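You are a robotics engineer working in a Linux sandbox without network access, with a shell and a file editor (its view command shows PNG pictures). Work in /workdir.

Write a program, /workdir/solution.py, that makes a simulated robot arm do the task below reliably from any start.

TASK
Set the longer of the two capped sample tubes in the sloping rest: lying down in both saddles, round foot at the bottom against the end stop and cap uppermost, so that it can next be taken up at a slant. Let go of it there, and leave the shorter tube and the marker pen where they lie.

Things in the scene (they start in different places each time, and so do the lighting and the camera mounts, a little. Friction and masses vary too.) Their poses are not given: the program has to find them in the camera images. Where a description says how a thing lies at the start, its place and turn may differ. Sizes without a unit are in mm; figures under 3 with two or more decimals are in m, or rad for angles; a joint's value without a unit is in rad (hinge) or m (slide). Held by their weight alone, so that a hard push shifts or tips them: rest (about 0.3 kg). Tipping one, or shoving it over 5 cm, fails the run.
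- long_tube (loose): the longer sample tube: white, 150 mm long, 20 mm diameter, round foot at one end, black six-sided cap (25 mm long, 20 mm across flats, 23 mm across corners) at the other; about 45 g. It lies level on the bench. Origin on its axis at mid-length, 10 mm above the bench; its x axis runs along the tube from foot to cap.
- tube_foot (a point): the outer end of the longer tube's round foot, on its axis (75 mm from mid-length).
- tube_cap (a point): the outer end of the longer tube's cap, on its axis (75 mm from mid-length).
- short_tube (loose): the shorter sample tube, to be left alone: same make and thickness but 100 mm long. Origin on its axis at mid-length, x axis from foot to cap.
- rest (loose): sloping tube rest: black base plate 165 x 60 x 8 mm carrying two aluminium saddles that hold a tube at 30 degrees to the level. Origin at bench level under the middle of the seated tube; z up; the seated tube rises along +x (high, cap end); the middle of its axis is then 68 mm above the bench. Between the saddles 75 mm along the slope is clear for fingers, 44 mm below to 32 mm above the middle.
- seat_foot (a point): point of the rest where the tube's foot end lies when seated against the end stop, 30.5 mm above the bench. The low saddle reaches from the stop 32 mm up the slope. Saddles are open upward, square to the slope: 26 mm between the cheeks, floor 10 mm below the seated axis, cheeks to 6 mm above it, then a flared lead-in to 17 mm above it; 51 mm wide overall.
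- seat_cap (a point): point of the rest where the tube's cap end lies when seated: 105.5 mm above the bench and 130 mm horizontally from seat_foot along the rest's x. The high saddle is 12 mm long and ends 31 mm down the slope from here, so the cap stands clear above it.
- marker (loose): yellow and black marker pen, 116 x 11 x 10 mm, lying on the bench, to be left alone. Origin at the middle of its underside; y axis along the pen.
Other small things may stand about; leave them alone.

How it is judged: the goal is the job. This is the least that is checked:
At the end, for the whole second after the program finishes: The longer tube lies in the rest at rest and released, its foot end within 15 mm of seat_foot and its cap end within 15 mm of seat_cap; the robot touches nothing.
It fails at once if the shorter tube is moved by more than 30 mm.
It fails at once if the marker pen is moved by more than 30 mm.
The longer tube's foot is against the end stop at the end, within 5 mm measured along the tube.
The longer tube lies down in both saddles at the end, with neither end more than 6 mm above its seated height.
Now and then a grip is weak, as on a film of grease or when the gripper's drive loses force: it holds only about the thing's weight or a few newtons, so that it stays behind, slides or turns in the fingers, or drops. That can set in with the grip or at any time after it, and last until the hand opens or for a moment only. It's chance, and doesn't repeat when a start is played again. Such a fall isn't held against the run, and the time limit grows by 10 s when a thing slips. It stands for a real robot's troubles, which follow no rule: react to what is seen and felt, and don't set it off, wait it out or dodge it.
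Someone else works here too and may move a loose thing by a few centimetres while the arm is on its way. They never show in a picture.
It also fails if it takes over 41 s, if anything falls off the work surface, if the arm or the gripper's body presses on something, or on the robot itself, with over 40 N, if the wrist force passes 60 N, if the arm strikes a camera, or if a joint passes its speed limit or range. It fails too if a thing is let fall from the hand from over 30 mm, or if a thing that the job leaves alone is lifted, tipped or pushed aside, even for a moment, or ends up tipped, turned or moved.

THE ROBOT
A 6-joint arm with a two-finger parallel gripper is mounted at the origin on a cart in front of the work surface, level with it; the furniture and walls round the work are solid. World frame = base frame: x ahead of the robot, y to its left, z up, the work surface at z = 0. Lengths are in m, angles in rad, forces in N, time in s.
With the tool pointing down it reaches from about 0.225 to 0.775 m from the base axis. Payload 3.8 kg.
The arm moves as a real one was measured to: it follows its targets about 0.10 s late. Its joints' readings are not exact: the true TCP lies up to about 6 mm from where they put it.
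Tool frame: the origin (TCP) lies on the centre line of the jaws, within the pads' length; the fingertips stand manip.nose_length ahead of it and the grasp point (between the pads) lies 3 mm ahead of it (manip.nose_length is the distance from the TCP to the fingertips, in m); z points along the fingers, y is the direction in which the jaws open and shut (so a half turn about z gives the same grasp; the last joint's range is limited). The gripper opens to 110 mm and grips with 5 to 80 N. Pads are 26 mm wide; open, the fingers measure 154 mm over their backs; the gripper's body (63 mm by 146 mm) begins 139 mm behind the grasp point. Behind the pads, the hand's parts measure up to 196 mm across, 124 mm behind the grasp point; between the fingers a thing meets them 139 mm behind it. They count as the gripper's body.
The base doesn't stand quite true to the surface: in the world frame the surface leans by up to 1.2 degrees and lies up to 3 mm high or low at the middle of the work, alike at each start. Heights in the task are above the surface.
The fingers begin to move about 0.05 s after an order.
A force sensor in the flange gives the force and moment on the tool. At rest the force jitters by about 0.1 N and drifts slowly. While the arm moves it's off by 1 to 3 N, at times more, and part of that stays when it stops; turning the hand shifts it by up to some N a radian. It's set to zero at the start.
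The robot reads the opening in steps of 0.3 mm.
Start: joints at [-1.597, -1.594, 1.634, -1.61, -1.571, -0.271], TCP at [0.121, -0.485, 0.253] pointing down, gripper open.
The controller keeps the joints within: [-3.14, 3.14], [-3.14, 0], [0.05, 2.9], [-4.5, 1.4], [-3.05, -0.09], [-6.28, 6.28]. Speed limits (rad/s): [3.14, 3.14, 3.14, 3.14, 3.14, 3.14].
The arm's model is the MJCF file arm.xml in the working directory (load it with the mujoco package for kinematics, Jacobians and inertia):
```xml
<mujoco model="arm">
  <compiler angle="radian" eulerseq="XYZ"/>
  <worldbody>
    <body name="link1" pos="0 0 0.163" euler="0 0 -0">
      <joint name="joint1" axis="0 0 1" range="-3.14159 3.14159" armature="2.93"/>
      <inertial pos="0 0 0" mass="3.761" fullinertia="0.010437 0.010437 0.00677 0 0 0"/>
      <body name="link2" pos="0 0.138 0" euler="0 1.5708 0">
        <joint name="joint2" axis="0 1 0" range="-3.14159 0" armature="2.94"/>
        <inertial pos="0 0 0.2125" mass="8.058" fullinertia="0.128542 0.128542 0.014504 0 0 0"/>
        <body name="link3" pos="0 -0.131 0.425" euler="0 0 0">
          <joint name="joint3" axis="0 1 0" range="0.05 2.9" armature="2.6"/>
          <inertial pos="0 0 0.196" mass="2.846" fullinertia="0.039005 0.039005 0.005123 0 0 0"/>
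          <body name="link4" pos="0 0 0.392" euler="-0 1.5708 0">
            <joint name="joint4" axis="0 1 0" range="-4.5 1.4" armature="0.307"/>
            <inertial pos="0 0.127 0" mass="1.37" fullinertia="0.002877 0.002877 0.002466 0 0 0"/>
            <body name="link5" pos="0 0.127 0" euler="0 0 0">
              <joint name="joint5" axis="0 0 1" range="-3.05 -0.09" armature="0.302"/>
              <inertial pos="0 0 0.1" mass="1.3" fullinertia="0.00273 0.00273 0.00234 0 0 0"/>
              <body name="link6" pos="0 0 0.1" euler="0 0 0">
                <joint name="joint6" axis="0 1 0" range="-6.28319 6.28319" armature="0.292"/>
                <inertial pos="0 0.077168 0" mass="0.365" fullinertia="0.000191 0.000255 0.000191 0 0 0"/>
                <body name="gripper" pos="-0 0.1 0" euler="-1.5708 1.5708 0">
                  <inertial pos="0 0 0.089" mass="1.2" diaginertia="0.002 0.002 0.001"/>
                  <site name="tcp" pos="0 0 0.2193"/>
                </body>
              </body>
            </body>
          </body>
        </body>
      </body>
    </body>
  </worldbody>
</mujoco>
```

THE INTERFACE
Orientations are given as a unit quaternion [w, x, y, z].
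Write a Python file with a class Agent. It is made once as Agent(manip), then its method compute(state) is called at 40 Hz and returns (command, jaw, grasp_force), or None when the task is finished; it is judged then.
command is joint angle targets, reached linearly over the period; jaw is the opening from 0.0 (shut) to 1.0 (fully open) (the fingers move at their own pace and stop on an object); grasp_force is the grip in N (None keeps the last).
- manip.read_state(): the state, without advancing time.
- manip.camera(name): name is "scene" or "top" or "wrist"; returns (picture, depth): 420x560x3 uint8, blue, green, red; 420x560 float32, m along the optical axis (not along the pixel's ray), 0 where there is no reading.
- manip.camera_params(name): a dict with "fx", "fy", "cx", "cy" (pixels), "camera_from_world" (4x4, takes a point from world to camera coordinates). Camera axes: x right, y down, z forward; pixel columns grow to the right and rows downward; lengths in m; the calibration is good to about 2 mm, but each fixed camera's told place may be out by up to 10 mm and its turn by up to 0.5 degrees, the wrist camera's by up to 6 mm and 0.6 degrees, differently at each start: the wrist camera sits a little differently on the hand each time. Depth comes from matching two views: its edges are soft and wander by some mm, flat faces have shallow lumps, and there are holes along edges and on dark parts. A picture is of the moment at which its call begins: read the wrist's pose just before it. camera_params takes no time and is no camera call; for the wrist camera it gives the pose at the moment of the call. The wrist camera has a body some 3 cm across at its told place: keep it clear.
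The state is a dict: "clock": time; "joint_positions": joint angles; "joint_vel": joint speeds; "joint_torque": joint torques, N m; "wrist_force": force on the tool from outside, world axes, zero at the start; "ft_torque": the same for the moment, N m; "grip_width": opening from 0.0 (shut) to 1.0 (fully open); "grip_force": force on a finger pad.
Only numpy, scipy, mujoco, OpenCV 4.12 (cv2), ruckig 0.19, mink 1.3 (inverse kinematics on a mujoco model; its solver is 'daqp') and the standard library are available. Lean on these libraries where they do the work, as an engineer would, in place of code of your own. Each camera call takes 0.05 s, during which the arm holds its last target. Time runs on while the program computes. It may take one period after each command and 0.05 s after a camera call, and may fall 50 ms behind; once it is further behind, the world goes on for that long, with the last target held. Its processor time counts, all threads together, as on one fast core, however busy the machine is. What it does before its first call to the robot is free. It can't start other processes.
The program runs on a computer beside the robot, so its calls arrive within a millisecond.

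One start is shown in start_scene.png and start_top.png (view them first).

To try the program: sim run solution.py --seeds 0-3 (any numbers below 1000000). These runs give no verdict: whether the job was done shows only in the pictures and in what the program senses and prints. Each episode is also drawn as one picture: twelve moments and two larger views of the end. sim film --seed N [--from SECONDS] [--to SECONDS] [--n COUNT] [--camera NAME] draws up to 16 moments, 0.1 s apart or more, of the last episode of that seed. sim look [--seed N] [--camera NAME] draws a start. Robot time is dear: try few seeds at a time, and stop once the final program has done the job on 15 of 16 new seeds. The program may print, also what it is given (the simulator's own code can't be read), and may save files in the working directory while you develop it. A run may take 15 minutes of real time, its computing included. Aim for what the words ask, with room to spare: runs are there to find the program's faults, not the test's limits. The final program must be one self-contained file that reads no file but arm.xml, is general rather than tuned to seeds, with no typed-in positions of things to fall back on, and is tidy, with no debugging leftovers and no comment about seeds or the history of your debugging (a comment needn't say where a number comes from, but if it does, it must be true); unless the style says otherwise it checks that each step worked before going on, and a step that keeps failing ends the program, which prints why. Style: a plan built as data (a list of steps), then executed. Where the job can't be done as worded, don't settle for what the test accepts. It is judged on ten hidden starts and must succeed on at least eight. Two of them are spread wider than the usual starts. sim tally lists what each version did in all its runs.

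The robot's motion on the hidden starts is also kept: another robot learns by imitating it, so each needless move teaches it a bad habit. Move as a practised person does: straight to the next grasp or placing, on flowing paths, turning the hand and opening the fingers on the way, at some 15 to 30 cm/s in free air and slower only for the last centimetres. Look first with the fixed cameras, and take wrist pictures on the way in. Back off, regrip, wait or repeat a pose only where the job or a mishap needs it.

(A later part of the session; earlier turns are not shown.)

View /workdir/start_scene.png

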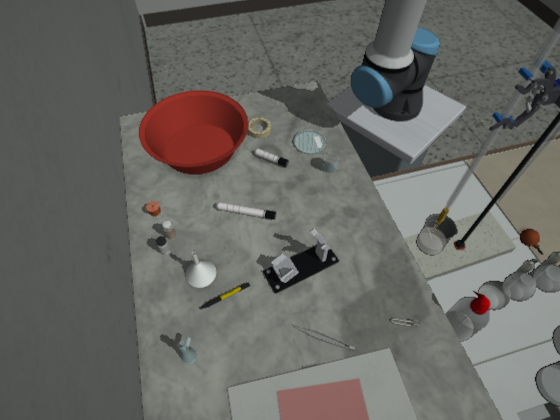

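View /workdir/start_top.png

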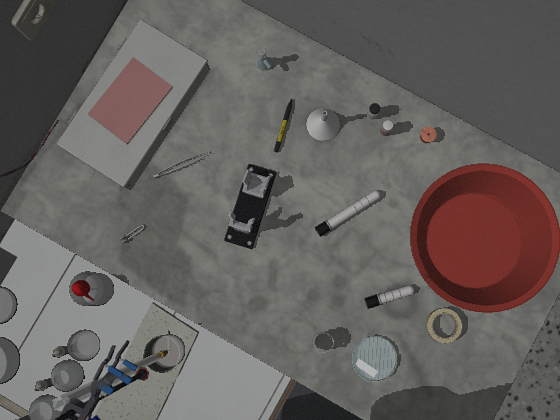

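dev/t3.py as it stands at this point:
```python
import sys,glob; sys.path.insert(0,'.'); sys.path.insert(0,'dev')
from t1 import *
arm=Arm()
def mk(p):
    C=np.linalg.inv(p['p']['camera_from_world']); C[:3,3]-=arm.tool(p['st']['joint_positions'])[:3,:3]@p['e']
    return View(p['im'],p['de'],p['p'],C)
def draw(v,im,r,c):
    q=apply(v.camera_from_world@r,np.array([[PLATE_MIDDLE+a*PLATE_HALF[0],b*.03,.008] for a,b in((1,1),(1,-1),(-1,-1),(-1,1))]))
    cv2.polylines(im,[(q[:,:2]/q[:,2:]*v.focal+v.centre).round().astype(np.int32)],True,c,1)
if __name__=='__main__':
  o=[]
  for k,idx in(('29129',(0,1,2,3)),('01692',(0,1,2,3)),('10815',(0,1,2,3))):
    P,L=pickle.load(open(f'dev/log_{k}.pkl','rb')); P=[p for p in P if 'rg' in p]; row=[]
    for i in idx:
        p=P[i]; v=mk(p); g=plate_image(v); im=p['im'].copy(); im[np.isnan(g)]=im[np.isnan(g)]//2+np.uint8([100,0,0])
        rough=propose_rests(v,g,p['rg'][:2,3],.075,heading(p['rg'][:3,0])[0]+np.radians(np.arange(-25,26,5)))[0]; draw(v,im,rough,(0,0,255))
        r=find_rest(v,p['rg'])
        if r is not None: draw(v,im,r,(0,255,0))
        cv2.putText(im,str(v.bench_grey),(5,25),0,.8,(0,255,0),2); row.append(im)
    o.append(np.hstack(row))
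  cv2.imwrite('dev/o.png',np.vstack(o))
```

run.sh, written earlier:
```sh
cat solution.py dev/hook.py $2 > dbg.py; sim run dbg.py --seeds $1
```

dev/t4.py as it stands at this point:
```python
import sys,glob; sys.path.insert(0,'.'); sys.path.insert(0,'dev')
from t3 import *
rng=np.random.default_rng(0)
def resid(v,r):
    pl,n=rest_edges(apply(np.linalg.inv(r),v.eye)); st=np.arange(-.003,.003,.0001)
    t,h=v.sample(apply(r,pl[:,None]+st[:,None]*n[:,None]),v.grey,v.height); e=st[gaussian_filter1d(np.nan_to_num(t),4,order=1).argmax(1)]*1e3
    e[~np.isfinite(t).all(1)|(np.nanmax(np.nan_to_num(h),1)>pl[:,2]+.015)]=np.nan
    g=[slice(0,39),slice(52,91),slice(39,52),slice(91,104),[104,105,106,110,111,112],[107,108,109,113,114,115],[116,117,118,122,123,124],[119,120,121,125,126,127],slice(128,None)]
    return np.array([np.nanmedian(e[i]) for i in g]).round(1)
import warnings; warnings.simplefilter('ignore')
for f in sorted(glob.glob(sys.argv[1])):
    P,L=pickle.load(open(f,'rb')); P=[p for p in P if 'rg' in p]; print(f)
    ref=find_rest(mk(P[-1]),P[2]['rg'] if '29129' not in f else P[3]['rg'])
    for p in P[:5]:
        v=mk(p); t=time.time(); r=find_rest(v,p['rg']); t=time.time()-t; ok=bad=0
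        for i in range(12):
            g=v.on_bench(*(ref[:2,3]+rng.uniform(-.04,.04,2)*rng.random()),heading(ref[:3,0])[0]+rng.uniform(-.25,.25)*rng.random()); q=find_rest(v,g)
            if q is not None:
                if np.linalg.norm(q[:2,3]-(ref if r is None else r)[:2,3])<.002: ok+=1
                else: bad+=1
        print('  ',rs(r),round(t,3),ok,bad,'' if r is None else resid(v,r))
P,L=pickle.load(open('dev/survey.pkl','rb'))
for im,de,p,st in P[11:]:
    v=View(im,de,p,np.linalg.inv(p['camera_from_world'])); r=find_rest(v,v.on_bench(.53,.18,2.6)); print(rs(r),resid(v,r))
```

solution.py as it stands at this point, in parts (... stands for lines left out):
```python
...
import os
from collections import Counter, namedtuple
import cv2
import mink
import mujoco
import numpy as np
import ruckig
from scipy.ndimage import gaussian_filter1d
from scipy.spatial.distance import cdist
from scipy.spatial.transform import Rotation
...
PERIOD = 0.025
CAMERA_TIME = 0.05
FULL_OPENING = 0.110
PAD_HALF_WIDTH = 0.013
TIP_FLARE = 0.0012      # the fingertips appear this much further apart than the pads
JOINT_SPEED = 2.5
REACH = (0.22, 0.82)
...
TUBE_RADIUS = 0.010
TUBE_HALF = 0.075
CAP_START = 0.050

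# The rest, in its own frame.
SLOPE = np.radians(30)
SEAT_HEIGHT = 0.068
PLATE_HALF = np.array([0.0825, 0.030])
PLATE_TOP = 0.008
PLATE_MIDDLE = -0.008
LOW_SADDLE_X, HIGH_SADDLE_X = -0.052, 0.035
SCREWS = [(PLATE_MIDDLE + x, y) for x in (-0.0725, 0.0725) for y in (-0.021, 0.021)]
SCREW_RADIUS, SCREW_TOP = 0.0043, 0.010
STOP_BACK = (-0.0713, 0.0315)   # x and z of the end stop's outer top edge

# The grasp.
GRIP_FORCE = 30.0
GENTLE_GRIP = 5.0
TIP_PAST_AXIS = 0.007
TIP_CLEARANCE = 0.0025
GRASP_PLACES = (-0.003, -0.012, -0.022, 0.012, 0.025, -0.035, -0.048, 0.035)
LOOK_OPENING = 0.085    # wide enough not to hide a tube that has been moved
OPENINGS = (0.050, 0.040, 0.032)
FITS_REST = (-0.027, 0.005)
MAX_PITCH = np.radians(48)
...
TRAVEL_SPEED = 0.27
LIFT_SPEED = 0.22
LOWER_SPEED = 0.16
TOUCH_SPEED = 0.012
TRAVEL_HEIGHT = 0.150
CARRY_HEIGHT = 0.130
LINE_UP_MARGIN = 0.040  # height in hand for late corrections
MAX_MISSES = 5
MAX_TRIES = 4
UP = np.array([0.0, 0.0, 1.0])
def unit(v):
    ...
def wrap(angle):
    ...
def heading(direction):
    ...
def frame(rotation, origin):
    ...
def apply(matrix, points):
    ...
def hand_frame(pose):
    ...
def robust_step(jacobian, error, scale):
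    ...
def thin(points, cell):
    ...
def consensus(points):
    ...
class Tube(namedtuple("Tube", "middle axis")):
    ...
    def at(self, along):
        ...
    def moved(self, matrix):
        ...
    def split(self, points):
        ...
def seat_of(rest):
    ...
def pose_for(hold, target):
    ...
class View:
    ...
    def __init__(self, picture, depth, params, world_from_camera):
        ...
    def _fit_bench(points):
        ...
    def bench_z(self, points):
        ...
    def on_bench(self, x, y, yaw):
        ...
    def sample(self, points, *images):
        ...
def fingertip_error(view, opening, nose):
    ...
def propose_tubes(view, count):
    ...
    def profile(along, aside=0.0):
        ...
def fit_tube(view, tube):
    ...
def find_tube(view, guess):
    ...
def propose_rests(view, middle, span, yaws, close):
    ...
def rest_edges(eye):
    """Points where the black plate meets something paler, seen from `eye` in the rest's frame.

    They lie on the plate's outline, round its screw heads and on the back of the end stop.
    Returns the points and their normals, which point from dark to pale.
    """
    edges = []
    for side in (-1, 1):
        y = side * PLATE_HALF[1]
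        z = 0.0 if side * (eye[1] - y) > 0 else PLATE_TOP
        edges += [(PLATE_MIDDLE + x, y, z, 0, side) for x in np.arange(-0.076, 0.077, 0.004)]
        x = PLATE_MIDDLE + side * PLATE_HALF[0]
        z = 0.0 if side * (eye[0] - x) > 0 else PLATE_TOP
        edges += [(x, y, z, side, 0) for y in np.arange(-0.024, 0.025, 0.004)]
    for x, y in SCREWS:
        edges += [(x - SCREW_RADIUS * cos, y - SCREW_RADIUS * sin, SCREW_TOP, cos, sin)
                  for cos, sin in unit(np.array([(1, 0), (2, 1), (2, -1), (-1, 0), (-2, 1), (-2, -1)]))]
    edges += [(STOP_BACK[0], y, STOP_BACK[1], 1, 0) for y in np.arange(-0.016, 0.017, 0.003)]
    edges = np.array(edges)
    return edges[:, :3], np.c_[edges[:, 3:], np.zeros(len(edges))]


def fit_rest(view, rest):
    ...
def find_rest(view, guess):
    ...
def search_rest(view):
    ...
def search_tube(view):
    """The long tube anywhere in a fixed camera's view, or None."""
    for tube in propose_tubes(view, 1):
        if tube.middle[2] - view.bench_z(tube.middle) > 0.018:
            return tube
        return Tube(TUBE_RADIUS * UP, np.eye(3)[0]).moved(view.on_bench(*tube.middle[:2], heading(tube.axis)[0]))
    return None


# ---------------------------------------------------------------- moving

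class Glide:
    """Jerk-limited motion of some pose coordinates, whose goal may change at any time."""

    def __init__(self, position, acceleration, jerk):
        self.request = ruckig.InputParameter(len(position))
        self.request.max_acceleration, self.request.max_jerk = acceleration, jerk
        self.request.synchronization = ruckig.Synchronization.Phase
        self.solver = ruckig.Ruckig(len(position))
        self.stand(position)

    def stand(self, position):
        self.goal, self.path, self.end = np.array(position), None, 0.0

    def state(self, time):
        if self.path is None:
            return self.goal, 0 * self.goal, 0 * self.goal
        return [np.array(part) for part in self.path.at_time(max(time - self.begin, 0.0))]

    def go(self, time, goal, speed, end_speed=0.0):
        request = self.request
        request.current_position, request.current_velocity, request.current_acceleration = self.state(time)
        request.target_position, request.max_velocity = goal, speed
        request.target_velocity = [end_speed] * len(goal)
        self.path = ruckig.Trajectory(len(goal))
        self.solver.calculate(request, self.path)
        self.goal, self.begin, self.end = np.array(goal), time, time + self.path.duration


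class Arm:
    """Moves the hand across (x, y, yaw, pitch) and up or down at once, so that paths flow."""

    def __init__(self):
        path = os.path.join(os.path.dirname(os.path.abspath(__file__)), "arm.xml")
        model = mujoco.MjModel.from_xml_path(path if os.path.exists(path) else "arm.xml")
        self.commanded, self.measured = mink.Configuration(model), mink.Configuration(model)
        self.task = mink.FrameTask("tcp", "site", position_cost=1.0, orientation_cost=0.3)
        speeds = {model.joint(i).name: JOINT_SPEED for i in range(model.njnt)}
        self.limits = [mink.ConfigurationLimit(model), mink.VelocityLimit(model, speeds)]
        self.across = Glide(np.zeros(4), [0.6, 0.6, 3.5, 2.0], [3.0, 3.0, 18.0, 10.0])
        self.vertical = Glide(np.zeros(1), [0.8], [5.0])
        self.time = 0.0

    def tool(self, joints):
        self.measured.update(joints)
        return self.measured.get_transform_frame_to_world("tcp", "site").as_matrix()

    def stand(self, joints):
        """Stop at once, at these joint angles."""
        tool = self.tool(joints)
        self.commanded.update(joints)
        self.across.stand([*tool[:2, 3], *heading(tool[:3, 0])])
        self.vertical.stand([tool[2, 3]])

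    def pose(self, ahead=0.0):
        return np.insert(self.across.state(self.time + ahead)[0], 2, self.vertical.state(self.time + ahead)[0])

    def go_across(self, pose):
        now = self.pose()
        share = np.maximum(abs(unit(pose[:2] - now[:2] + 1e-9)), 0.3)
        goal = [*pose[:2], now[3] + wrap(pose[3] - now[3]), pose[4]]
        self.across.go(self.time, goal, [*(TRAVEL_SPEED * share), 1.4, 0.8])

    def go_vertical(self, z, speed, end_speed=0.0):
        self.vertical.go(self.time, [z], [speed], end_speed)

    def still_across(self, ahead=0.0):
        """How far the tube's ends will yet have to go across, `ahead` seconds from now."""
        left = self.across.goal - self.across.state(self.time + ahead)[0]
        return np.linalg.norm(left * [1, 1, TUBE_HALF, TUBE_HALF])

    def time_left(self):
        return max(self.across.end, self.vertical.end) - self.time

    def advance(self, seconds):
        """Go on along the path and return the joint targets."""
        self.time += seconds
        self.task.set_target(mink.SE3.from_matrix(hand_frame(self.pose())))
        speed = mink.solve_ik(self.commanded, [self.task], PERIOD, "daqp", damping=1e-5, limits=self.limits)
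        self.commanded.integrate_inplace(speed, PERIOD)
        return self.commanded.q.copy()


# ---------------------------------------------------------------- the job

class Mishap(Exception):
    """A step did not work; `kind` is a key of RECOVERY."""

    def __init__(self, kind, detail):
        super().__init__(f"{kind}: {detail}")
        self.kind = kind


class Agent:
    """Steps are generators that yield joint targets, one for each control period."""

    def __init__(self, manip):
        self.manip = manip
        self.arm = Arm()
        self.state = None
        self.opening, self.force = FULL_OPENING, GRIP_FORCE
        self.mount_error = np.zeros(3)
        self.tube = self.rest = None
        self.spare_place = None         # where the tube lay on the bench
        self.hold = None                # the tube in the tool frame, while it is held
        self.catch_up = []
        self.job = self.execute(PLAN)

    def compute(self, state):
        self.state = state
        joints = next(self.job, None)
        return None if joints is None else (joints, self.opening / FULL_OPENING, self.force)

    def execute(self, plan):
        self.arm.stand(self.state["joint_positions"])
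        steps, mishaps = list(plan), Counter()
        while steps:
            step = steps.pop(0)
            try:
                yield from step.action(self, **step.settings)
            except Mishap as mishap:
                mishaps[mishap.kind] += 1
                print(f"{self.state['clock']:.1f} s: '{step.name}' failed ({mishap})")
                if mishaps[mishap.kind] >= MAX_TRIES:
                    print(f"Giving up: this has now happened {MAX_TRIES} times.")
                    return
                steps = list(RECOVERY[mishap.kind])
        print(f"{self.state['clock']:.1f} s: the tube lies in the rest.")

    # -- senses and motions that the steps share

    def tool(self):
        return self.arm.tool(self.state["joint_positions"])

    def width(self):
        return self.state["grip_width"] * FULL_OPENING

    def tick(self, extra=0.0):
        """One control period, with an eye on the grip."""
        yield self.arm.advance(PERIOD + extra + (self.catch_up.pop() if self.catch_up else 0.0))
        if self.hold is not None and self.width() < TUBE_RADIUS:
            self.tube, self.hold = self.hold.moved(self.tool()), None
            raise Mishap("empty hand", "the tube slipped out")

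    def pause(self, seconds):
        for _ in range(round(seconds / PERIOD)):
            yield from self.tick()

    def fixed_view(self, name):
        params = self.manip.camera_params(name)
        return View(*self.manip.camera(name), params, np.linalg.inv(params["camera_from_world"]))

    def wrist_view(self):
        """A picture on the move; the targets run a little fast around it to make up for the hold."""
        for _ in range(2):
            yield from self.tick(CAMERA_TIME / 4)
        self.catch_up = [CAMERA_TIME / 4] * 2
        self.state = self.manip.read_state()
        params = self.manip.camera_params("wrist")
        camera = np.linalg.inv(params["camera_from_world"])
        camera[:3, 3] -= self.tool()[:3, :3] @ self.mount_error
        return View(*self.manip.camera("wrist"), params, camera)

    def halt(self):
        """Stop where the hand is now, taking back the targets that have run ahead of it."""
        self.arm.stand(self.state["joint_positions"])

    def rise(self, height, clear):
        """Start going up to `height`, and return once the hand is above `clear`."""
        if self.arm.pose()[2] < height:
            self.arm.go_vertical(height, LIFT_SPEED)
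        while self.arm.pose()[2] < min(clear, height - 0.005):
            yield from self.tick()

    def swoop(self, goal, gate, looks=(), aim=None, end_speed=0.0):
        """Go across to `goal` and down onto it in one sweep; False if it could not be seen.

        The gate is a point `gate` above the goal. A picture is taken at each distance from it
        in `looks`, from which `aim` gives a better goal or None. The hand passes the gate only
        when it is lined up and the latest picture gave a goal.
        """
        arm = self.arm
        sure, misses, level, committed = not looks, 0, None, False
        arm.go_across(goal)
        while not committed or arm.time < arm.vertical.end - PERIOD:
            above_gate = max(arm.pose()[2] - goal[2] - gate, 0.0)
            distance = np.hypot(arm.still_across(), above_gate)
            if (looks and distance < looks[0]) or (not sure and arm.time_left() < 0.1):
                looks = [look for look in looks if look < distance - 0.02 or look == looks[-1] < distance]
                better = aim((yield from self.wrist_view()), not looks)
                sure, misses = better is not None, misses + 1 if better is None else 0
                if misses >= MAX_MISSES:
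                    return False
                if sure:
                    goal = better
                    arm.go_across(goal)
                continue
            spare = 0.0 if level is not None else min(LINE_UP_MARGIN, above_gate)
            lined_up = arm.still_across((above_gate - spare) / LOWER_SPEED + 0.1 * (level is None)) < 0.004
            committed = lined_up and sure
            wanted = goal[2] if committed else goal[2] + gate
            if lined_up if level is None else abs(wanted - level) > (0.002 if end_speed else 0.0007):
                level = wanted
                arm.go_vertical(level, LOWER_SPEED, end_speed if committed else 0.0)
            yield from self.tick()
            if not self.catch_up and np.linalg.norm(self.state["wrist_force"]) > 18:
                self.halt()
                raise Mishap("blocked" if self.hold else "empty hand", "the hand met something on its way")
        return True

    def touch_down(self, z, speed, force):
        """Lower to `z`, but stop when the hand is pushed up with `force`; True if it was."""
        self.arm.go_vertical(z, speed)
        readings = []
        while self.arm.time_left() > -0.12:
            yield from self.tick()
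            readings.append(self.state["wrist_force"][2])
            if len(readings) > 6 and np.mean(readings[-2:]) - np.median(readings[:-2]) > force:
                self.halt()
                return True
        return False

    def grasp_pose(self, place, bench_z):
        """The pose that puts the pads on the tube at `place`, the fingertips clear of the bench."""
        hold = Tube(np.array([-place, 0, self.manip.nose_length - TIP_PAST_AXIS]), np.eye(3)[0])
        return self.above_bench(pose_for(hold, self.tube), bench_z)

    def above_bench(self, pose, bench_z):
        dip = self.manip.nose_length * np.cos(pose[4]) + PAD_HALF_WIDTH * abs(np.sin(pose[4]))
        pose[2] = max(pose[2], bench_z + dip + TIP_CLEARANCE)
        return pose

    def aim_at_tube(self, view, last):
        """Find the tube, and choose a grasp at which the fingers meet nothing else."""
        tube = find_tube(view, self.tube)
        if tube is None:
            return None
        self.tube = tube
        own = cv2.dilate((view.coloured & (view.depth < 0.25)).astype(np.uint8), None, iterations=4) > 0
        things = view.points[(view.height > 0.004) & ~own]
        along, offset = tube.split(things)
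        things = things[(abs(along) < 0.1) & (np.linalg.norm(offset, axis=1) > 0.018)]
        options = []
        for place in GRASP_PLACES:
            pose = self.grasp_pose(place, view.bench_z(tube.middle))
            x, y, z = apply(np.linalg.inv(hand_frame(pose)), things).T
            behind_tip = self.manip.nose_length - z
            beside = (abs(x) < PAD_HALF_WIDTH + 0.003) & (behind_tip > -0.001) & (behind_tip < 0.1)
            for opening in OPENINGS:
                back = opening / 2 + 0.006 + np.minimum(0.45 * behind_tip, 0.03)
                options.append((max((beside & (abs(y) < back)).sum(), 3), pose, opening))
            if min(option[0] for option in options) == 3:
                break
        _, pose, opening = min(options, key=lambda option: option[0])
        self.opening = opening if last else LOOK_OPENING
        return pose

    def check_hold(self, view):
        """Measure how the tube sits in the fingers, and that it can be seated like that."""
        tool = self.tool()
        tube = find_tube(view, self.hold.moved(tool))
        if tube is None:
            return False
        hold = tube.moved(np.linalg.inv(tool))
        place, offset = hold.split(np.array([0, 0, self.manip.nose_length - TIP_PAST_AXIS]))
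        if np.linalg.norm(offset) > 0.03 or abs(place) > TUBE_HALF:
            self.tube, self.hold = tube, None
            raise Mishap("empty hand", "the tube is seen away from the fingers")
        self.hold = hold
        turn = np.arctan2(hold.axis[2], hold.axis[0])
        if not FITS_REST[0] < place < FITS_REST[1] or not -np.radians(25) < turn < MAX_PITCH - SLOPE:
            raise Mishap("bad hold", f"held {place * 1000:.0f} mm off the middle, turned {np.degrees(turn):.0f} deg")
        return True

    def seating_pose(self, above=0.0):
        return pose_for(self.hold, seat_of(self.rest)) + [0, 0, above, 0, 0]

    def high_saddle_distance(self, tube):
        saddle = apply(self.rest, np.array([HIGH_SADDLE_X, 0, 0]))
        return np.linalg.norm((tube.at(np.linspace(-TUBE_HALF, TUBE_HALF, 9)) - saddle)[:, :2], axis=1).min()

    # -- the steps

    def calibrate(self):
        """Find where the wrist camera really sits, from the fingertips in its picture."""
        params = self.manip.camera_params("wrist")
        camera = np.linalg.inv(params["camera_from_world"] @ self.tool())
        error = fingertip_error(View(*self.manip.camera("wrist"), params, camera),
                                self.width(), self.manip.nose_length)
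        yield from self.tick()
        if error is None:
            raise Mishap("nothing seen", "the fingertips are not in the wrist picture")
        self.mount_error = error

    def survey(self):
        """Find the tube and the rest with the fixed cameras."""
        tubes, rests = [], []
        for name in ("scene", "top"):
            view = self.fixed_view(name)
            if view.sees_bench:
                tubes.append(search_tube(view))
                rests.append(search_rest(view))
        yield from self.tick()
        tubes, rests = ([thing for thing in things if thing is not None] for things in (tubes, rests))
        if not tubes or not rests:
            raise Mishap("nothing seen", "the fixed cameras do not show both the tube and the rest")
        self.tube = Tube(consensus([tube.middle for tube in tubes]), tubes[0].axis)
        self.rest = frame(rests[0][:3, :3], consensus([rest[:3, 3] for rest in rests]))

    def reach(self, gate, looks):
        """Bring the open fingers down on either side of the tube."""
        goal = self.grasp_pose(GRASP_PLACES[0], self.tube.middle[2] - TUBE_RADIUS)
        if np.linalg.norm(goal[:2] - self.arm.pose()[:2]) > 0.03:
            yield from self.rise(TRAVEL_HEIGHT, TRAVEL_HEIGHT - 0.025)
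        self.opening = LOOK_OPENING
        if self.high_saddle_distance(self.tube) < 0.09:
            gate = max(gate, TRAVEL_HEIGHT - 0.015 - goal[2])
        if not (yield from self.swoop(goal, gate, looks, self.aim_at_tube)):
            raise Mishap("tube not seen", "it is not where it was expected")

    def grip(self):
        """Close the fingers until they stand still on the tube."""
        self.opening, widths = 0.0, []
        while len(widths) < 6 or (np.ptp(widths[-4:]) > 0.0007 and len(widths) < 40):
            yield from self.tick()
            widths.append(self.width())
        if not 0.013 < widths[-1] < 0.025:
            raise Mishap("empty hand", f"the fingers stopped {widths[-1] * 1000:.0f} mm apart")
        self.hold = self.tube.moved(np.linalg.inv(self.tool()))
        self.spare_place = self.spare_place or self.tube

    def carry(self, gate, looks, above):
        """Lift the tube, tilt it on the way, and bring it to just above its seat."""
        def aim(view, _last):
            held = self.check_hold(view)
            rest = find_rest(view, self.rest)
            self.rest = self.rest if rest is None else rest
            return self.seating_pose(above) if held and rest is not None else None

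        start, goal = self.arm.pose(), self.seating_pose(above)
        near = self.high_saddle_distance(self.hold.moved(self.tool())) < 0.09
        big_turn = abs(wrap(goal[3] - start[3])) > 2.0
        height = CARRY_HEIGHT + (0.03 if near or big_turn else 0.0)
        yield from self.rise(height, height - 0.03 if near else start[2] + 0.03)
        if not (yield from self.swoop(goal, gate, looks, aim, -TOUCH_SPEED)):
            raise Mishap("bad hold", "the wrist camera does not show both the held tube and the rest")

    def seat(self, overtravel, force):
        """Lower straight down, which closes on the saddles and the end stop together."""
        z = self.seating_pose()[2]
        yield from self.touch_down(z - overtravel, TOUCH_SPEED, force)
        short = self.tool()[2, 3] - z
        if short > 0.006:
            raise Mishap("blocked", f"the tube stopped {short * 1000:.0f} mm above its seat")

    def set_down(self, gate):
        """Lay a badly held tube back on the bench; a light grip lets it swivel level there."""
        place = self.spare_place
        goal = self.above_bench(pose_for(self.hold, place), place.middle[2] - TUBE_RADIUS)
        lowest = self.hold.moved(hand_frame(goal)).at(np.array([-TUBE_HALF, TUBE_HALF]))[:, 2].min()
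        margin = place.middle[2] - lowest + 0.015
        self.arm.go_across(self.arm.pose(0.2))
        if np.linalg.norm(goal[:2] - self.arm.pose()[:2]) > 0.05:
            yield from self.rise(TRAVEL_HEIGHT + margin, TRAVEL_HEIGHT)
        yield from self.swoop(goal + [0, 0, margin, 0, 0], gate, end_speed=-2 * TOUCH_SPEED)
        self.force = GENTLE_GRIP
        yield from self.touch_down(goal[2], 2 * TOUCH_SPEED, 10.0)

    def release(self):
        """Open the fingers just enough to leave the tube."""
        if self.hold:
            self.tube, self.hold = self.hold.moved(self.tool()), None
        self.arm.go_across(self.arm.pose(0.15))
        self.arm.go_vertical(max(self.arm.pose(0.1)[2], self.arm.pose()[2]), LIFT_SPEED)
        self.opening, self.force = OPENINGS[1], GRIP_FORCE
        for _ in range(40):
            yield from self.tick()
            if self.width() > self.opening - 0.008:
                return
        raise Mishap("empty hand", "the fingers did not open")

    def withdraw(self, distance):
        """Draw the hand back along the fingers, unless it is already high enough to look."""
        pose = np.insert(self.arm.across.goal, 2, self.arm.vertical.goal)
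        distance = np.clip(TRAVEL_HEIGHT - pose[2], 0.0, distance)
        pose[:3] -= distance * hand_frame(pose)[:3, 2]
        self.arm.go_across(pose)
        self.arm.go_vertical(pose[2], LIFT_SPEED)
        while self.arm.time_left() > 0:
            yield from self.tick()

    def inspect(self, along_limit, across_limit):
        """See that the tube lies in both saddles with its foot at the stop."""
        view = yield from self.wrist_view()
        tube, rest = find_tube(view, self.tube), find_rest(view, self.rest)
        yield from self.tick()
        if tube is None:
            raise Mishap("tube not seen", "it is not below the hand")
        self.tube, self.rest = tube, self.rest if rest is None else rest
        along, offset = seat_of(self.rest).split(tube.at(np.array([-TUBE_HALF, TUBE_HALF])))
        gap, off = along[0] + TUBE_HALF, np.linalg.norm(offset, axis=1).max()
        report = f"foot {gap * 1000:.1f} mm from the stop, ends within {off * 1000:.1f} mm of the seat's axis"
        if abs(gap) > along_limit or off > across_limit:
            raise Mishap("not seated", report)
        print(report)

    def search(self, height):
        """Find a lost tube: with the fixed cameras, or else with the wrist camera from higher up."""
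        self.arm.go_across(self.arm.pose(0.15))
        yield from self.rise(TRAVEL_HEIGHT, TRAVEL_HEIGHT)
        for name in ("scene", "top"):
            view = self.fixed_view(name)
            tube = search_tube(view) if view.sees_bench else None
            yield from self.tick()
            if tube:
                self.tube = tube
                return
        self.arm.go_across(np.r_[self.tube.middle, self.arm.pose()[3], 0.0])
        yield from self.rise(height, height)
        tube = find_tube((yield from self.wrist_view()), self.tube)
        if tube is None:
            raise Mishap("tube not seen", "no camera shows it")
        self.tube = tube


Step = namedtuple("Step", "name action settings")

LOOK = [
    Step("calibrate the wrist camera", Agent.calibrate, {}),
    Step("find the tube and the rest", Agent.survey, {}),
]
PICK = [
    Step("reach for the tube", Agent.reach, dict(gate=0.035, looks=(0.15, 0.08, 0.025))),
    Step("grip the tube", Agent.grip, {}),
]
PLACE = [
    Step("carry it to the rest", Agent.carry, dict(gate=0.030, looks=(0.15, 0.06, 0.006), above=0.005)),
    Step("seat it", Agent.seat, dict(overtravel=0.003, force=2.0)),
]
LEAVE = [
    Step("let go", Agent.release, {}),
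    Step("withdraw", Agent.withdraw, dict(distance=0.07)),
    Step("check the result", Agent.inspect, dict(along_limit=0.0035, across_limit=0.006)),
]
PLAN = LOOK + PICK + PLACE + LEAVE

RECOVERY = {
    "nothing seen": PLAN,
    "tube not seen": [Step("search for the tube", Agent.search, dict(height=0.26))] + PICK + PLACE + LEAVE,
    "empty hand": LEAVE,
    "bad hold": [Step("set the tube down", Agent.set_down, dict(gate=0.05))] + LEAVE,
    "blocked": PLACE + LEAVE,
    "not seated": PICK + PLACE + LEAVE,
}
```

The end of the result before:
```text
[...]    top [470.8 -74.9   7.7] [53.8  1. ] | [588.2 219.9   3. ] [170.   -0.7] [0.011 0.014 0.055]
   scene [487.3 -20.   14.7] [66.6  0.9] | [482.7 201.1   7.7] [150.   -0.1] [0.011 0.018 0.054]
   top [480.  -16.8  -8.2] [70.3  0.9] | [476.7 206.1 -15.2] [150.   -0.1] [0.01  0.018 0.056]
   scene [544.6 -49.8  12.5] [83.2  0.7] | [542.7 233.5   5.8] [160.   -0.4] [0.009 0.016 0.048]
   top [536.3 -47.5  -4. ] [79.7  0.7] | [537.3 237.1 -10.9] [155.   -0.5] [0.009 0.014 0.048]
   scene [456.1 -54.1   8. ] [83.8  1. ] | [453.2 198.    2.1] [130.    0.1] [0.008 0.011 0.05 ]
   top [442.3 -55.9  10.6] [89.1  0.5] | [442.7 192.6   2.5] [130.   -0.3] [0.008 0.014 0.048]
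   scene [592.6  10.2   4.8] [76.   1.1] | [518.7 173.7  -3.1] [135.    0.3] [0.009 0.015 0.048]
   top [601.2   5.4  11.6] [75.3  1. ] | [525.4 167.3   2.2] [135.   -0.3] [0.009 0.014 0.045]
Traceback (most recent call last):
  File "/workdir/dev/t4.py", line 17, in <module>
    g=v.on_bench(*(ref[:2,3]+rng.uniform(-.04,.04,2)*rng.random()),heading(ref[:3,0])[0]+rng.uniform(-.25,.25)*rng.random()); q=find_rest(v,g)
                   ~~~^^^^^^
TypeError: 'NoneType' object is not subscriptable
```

```bash
cd /workdir; sed -i "s/    ref=find_rest(mk(P\[-1\]).*/    ref=[r for r in (find_rest(mk(p),p['rg']) for p in P[:5]) if r is not None][-1]/; s/for p in P\[:5\]:/for p in P[:7]:/" dev/t4.py; python dev/t4.py 'dev/old/log_[234]*.pkl'
```

```text
dev/old/log_29129.pkl
   None 0.05 0 0 
   [509.2 157.7  -1.5] [154.4  -0.1] 0.059 12 0 [-0.9 -0.7 -0.6  nan -0.1 -0.   nan  nan -1.3]
   [509.  157.9  -2. ] [154.6  -0.1] 0.062 12 0 [-0.6 -0.5 -0.9 -2.2 -0.4 -0.2 -1.8  1.4 -1.6]
   None 0.059 3 0 
   [509.7 157.4  -1.9] [154.7  -0.1] 0.068 12 0 [-0.5 -0.5  nan -1.3  0.9 -0.9 -0.7  0.2 -0.3]
   [509.7 157.4  -2. ] [154.7  -0.1] 0.012 12 0 [-0.5 -0.5  nan -1.2  1.  -1.  -1.4  0.2 -0.2]
   None 0.07 1 0 
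dev/old/log_36136.pkl
   [587.6 218.6   1.6] [169.4  -0.7] 0.071 12 0 [-2.1  0.7 -0.1  nan  0.4 -0.1  nan  nan -0.5]
   [586.4 218.5   0.2] [170.   -0.5] 0.015 12 0 [-0.4 -0.3 -0.5  nan  0.6 -0.6  nan  nan -0.3]
   [586.4 219.   -0.3] [169.3  -0.4] 0.012 12 0 [-0.5 -0.5  nan -0.7  0.9 -1.2  0.1 -0.1 -0.1]
   None 0.07 1 0 
dev/old/log_45981.pkl
   [532.  184.3  -2.3] [149.4   0.2] 0.015 12 0 [-2.3 -0.  -0.1  nan  0.9 -1.   nan  nan -1. ]
   [530.4 182.5  -2.8] [150.3   0. ] 0.015 12 0 [-0.5 -0.2 -0.   nan  0.6 -0.6  nan  nan -0.9]
   [530.9 181.   -2.7] [149.   -0.1] 0.015 12 0 [-0.3 -0.4  nan -1.   1.1 -0.9 -0.3 -0.1 -0.2]
   [530.3 181.5  -2.6] [149.   -0.1] 0.017 12 0 [-0.3 -0.3  0.3 -1.   0.6 -0.6 -0.6  0.2 -0.9]
[525.5 182.2  -3.2] [148.7  -0.1] [-0.1  0.7  0.2  nan  0.5 -0.5  nan  nan -0.1]
[525.7 182.2  -3.1] [148.8  -0.1] [-0.   0.7  0.2  nan  0.6 -0.4 -0.3  nan -0.1]
[525.6 181.5  -0.9] [149.   -0.1] [-0.2 -0.4  0.2 -1.   0.4 -0.7 -0.4  0.2 -0.7]
[529.9 188.2  -3.2] [148.8   0.1] [-0.8 -0.2 -0.4 -0.4  0.3 -0.3 -0.2  0.3  0.1]
```

```bash
cd /workdir; cat > dev/t5.py <<'E'
import sys,glob,warnings; sys.path.insert(0,'.'); sys.path.insert(0,'dev'); warnings.simplefilter('ignore')
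from t3 import *
from scipy.optimize import least_squares
V=[]
for f in sorted(glob.glob('dev/old/*.pkl')):
    P,L=pickle.load(open(f,'rb')); P=[p for p in P if 'rg' in p][:5]; R=[(mk(p),find_rest(mk(p),p['rg'])) for p in P]; ref=[r for v,r in R if r is not None][-1]
    V+=[(v,ref if r is None else r) for i,(v,r) in enumerate(R) if r is not None or i>1]
for im,de,p,st in pickle.load(open('dev/survey.pkl','rb'))[0][11:]:
    v=View(im,de,p,np.linalg.inv(p['camera_from_world'])); V.append((v,find_rest(v,v.on_bench(.53,.18,2.6))))
rows=[]
for k,(v,r) in enumerate(V):
    eye=apply(np.linalg.inv(r),v.eye); pl,n=rest_edges(eye); st=np.arange(-.003,.003,.0001)
    t,h=v.sample(apply(r,pl[:,None]+st[:,None]*n[:,None]),v.grey,v.height); e=st[gaussian_filter1d(np.nan_to_num(t),5,order=1).argmax(1)]*1e3
    ok=np.isfinite(t).all(1)&(np.nanmax(np.nan_to_num(h),1)<pl[:,2]+.015)
    for i in np.flatnonzero(ok):
        d=pl[i]-eye; rows.append((k,i,e[i],*n[i,:2],np.cross(pl[i],n[i])[2],n[i]@d/d[2],pl[i,2]))
A=np.array(rows); k=A[:,0].astype(int); i=A[:,1]; sc=(i>=104)&(i<128); stp=i>=128; far=np.where(i>=116,1,-1)
def f(x):
    b,sx,sz,sr,tx,tz,bz=x[:7]; w=x[7:].reshape(-1,3)[k]
    m=(w*A[:,3:6]).sum(1)+np.where(sc,A[:,3]*sx*far-sz*A[:,6]-sr,np.where(stp,tx-tz*A[:,6],-b-bz*A[:,6]*(A[:,7]==0)))
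    return A[:,2]-m
s=least_squares(f,np.zeros(7+3*len(V)),loss='cauchy',f_scale=.4); print('bias,screwx,screwz,screwr,stopx,stopz,bottomz',s.x[:7].round(2),np.median(abs(s.fun)),s.x[7:].reshape(-1,3)[:,0].round(1))
E
python dev/t5.py
```

```text
bias,screwx,screwz,screwr,stopx,stopz,bottomz [ 0.37 -0.71  0.97  0.03  0.12 -0.6   3.08] 0.11905272912405962 [-0.9 -0.3 -0.3 -0.6 -0.9 -0.3 -0.4 -0.9 -1.  -1.2 -0.5 -0.2 -0.4 -0.3 -0.  -0.  -0.8 -0.9 -0.2 -0.7 -0.4 -0.3 -0.7 -0. ]
```

```bash
cd /workdir; python - <<'E'
s=open('solution.py').read()
s=s.replace("(-0.0725, 0.0725)","(-0.0718, 0.0718)").replace("0.0043, 0.010","0.0043, 0.011").replace("(-0.0713, 0.0315)","(-0.0712, 0.031)")
s=s.replace("PLATE_HALF = np.array([0.0825, 0.030])\nPLATE_TOP = 0.008","PLATE_HALF = (0.0821, 0.0296)   # as it appears: pale ground bleeds a little into black\nPLATE_BOTTOM, PLATE_TOP = 0.003, 0.008")
s=s.replace("z = 0.0 if side","z = PLATE_BOTTOM if side")
s=s.replace('''        def aim(view, _last):
            held = self.check_hold(view)
''','''        def aim(view, _last):
            nonlocal held
            held = self.check_hold(view)
''')
s=s.replace('''        start, goal = self.arm.pose(), self.seating_pose(above)
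''','''        held, start, goal = True, self.arm.pose(), self.seating_pose(above)
''')
s=s.replace('''            raise Mishap("bad hold", "the wrist camera does not show both the held tube and the rest")
''','''            raise Mishap("rest not seen" if held else "bad hold", "the wrist camera does not show it")
''')
s=s.replace('''

Step = namedtuple''','''
    def refind_rest(self):
        """Take the hand out of the fixed cameras' way and find the rest with them again."""
        yield from self.rise(TRAVEL_HEIGHT, TRAVEL_HEIGHT)
        self.arm.go_across(pose_for(self.hold, self.spare_place))
        while self.arm.time_left() > 0:
            yield from self.tick()
        for name in ("top", "scene"):
            view = self.fixed_view(name)
            rest = search_rest(view) if view.sees_bench else None
            yield from self.tick()
            if rest is not None:
                self.rest = rest
                return
        raise Mishap("rest not seen", "no camera shows it")


Step = namedtuple''')
s=s.replace('''    "empty hand": LEAVE,''','''    "rest not seen": [Step("find the rest again", Agent.refind_rest, {})] + PLACE + LEAVE,
    "empty hand": LEAVE,''')
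open('solution.py','w').write(s)
E
python dev/t4.py 'dev/old/log_*.pkl'
cat > dev/probe.py <<'E'

# measure true fingertip clearance and true gap to the stop
def probe_bench(self):
    yield from self.pause(.3); z=self.tool()[2,3]; q=self.arm.pose()
    hit=yield from self.touch_down(z-.007,.004,2.0); print('BENCH clearance',hit,round((z-self.tool()[2,3])*1e3,2))
    self.arm.go_vertical(z,.05); yield from self.pause(.5)
def probe_stop(self):
    p=self.seating_pose(); print('SEAT z short',round((self.tool()[2,3]-p[2])*1e3,2)); s=seat_of(self.rest); n=np.array(self.rest[:3,:3]@[-.5,0,.866])
    p[:3]+=.002*s.axis+.0015*n; self.arm.go_across(p); self.arm.go_vertical(p[2],.02); yield from self.pause(.8)
    f0=self.state['wrist_force']; out=[]
    for i in range(50):
        p[:3]-=.0001*s.axis; self.arm.across.stand(np.delete(p,2)); self.arm.vertical.stand([p[2]]); yield from self.pause(.05)
        gap=(self.hold.moved(self.tool()).middle-s.middle)@s.axis; f=(self.state['wrist_force']-f0)@s.axis; out.append((round(gap*1e3,1),round(f,1)))
        if f>1.8: break
    print('STOP',[tuple(map(float,o)) for o in out[-6:]])
PLAN.insert(3,Step('probe',probe_bench,{})); PLAN.insert(7,Step('probe',probe_stop,{}))
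E
sh dev/run.sh 1,5,6 dev/probe.py
```

```text
dev/old/log_01692.pkl
   None 0.047 0 0 
   [471.9 217.3  -2.6] [153.9  -0.1] 0.015 12 0 [-0.1 -0.  -0.1  nan -0.1 -0.1  nan  nan -0. ]
   [471.2 217.4  -3. ] [153.8  -0.1] 0.017 12 0 [-0.  -0.   nan  0.1 -0.4 -0.   0.2 -0.2 -0. ]
   [471.4 217.4  -2.9] [153.8  -0.1] 0.014 12 0 [-0.   0.1  nan  0.1 -0.3 -0.   0.2 -0.4 -0. ]
   [471.3 217.8  -2.9] [153.8  -0. ] 0.014 12 0 [-0.  -0.   0.1  0.1 -0.2 -0.1 -0.2 -0.3  0.1]
dev/old/log_10815.pkl
   None 0.044 0 0 
   [488.3 201.2  -3. ] [149.1   0.1] 0.061 12 0 [-0.  -0.1 -0.   nan -0.   0.   nan  nan -0.1]
   [487.8 201.4  -3.4] [149.    0.1] 0.013 12 0 [ 0.1  0.1  nan -0.1 -0.1  0.1  0.1 -0.2 -0. ]
   [488.  201.3  -3.2] [149.    0.1] 0.014 12 0 [ 0.1  0.1  nan -0.1 -0.1  0.1  0.1 -0.4  0.1]
   [488.  201.6  -3.2] [149.    0.1] 0.016 12 0 [ 0.1  0.1  0.1  0.4 -0.1  0.   0.2 -0.4 -0. ]
dev/old/log_29129.pkl
   None 0.035 0 0 
   [509.9 157.   -1.5] [154.7  -0.1] 0.058 12 0 [-0.2 -0.2 -0.2  nan -0.2  0.1  nan  nan -0.1]
   [510.  157.4  -2. ] [154.7  -0.1] 0.045 12 0 [-0.1 -0.1 -0.3 -0.9 -0.4 -0.2 -1.3  0.6 -0.2]
   [510.3 157.4  -1.7] [154.7  -0.1] 0.009 12 0 [-0.1 -0.1 -0.5 -0.6 -0.1 -0.3 -1.2  0.4 -0.2]
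   [510.  157.3  -1.9] [154.7  -0.1] 0.067 12 0 [-0.1 -0.1  nan -0.7  0.2 -0.1 -0.7  0.3  0.1]
   [509.9 157.3  -2. ] [154.7  -0.1] 0.014 12 0 [-0.1 -0.1  nan -0.7  0.2 -0.2 -1.4  0.4  0.1]
   [510.2 157.4  -1.8] [154.7  -0.1] 0.014 12 0 [-0.1 -0.1 -0.4 -0.5 -0.2 -0.2 -1.   0.2 -0.1]
dev/old/log_36136.pkl
   [587.7 216.7   1.5] [169.4  -0.7] 0.056 12 0 [ 0.   0.9 -0.1  nan  0.1  0.1 -0.9  nan -0.1]
   [586.7 218.4   0.2] [169.4  -0.5] 0.016 12 0 [-0.   0.3  0.   nan  0.1  0.   nan  nan -0. ]
   [586.5 219.   -0.3] [169.3  -0.4] 0.014 12 0 [-0.1 -0.1  nan -0.2 -0.1 -0.3 -0.   0.1  0.1]
   [586.7 219.3  -0.1] [169.3  -0.4] 0.01 12 0 [-0.  -0.  -0.5 -0.3  0.  -0.3 -1.   0.2 -0.4]
dev/old/log_45981.pkl
   [531.6 182.1  -2.4] [149.2   0.2] 0.016 12 0 [-0.3 -0.  -0.   nan -0.  -0.5  nan  nan -0.3]
   [531.2 181.8  -2.8] [149.3   0.1] 0.009 12 0 [-0.2 -0.2  0.2  nan  0.4 -0.3  nan  nan  0.2]
   [531.2 180.9  -2.7] [149.   -0.1] 0.012 12 0 [ 0.   0.   1.  -0.3  0.4 -0.2 -0.4 -0.1  0.3]
   [531.1 181.1  -2.6] [148.9  -0.1] 0.012 12 0 [ 0.1 -0.   1.3  0.3  0.2 -0.3 -0.2 -0.2  0.3]
[525.9 182.1  -3.2] [148.7  -0.1] [ 0.2  1.1  0.3  nan  0.3 -0.1  nan  nan  0.2]
[526.1 182.2  -3.1] [148.7  -0.1] [ 0.2  1.2  0.3  nan  0.3 -0.1  0.4  nan  0.2]
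[526.4 181.1  -0.9] [148.9  -0.1] [ 0.1 -0.   1.1  0.2  0.1 -0.3  0.1 -0.1  0.3]
[529.7 187.8  -3.2] [148.7   0.1] [ 0.1 -0.  -0.1 -0.  -0.1  0.2  0.3 -0.2 -0.1]
seed 1: ran (14.67 s)
  peaks (forces smoothed over 0.04 s; joint_speed as a share of its limit): {'wrist_N': 7.15, 'joint_speed': 0.39}
  printed:
      t=2.65 z=176 tube [594.4 -29.5   7.3] [95.3  1.5] 
      t=2.88 z=140 tube [593.3 -29.1   6.6] [96.4  0.8] 
      t=3.23 z=84 tube [592.6 -29.7   6.1] [96.2  1.2] 
    BENCH clearance True 3.45
      t=7.03 z=130 tube [563.3  30.1 115.5] [115.6  10.6] hold [ 2.5 -0.2 14.9] [-0.5  0. ]
            rest None
      t=7.38 z=130 tube [534.9 116.6 116.9] [140.1  21.2] hold [ 2.5 -0.1 15. ] [-0.6  0.2]
            rest [510.  157.1  -1.5] [154.6  -0.1]
      t=8.10 z=121 tube [509.7 156.  109.5] [155.6  29.9] hold [ 2.5 -0.3 15. ] [-0.7  0.1]
            rest [509.8 157.3  -2. ] [154.7  -0.1]
    SEAT z short -0.7
    STOP [(-2.2, 0.6), (-2.4, 0.7), (-2.5, 0.6), (-2.6, 0.7), (-2.7, 1.1), (-2.8, 0.7)]
      t=13.30 z=138 tube [511.5 155.5  65.8] [154.3  30. ] 
            rest [513.3 156.   -1.8] [154.7  -0.1]
    foot 0.9 mm from the stop, ends within 1.8 mm of the seat's axis
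    13.4 s: the tube lies in the rest.
    log 29129 mount [ 2.9  2.9 -1.2]
seed 5: ran (12.8 s)
  peaks (forces smoothed over 0.04 s; joint_speed as a share of its limit): {'wrist_N': 8.12, 'joint_speed': 0.37}
  printed:
      t=2.40 z=180 tube [538.  -53.3   4.7] [81.  1.] 
      t=2.67 z=136 tube [537.6 -52.8   4.4] [81.4  1.3] 
      t=3.00 z=83 tube [536.9 -53.2   4.3] [81.5  1.1] 
    BENCH clearance True 2.75
      t=6.65 z=130 tube [539.7  87.7 116.4] [120.5  15.1] hold [ 2.5 -0.2 14.7] [-0.5 -0.1]
            rest [541.9 230.9  -0.7] [156.9  -0.1]
      t=6.97 z=130 tube [539.4 173.8 117.5] [143.1  23. ] hold [ 3.  -0.2 14.8] [-0.2 -0.1]
            rest [540.7 231.1  -1.2] [157.   -0.2]
      t=7.45 z=121 tube [540.2 230.1 109.7] [157.3  29.8] hold [ 3.  -0.1 14.8] [-0.1 -0.2]
            rest [540.3 231.5  -1.2] [156.8  -0.3]
    SEAT z short -0.22
    STOP [(0.1, 1.3), (0.0, 1.4), (-0.1, 1.3), (-0.2, 1.4), (-0.3, 1.5), (-0.4, 1.9)]
      t=11.43 z=140 tube [540.  230.6  66.7] [157.   29.9] 
            rest [541.7 231.3  -1. ] [156.9  -0.2]
    foot 0.8 mm from the stop, ends within 1.2 mm of the seat's axis
    11.5 s: the tube lies in the rest.
    log 43622 mount [-4.4 -2.5  2.2]
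seed 6: ran (12.7 s)
  peaks (forces smoothed over 0.04 s; joint_speed as a share of its limit): {'wrist_N': 9.38, 'joint_speed': 0.33}
  printed:
      t=2.23 z=184 tube [447.  -57.1   3.9] [83.4  1.4] 
      t=2.52 z=136 tube [445.7 -56.9   3.1] [83.7  1.2] 
      t=2.85 z=84 tube [445.4 -57.4   2.9] [83.6  1.3] 
    BENCH clearance True 2.87
      t=6.40 z=130 tube [447.3  43.1 115.6] [102.8  12.8] hold [ 2.  -0.1 15.2] [-0.2 -0. ]
            rest None
      t=6.72 z=130 tube [447.6 131.3 116.8] [119.6  23. ] hold [ 2.  -0.1 15.1] [-0.4 -0.1]
            rest [447.4 194.   -2.3] [128.1   0.6]
      t=7.20 z=121 tube [446.8 191.9 109. ] [128.9  30.4] hold [ 2.  -0.1 15.2] [-0.3 -0.1]
            rest [447.1 194.2  -2.9] [127.9   0.6]
    SEAT z short -0.26
    STOP [(-0.1, 1.8), (-0.2, 1.6), (-0.3, 1.7), (-0.4, 1.7), (-0.5, 1.7), (-0.6, 1.9)]
      t=11.32 z=138 tube [446.5 193.3  65.4] [128.8  30.3] 
            rest [448.2 193.3  -2.5] [128.    0.6]
    foot 1.5 mm from the stop, ends within 1.2 mm of the seat's axis
    11.4 s: the tube lies in the rest.
    log 05404 mount [ 0.5 -2.8 -4.9]
seed 1 drawn, picture: /workdir/pics/film_19_1.png
seed 5 drawn, picture: /workdir/pics/film_19_5.png
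seed 6 drawn, picture: /workdir/pics/film_19_6.png
3 run
```

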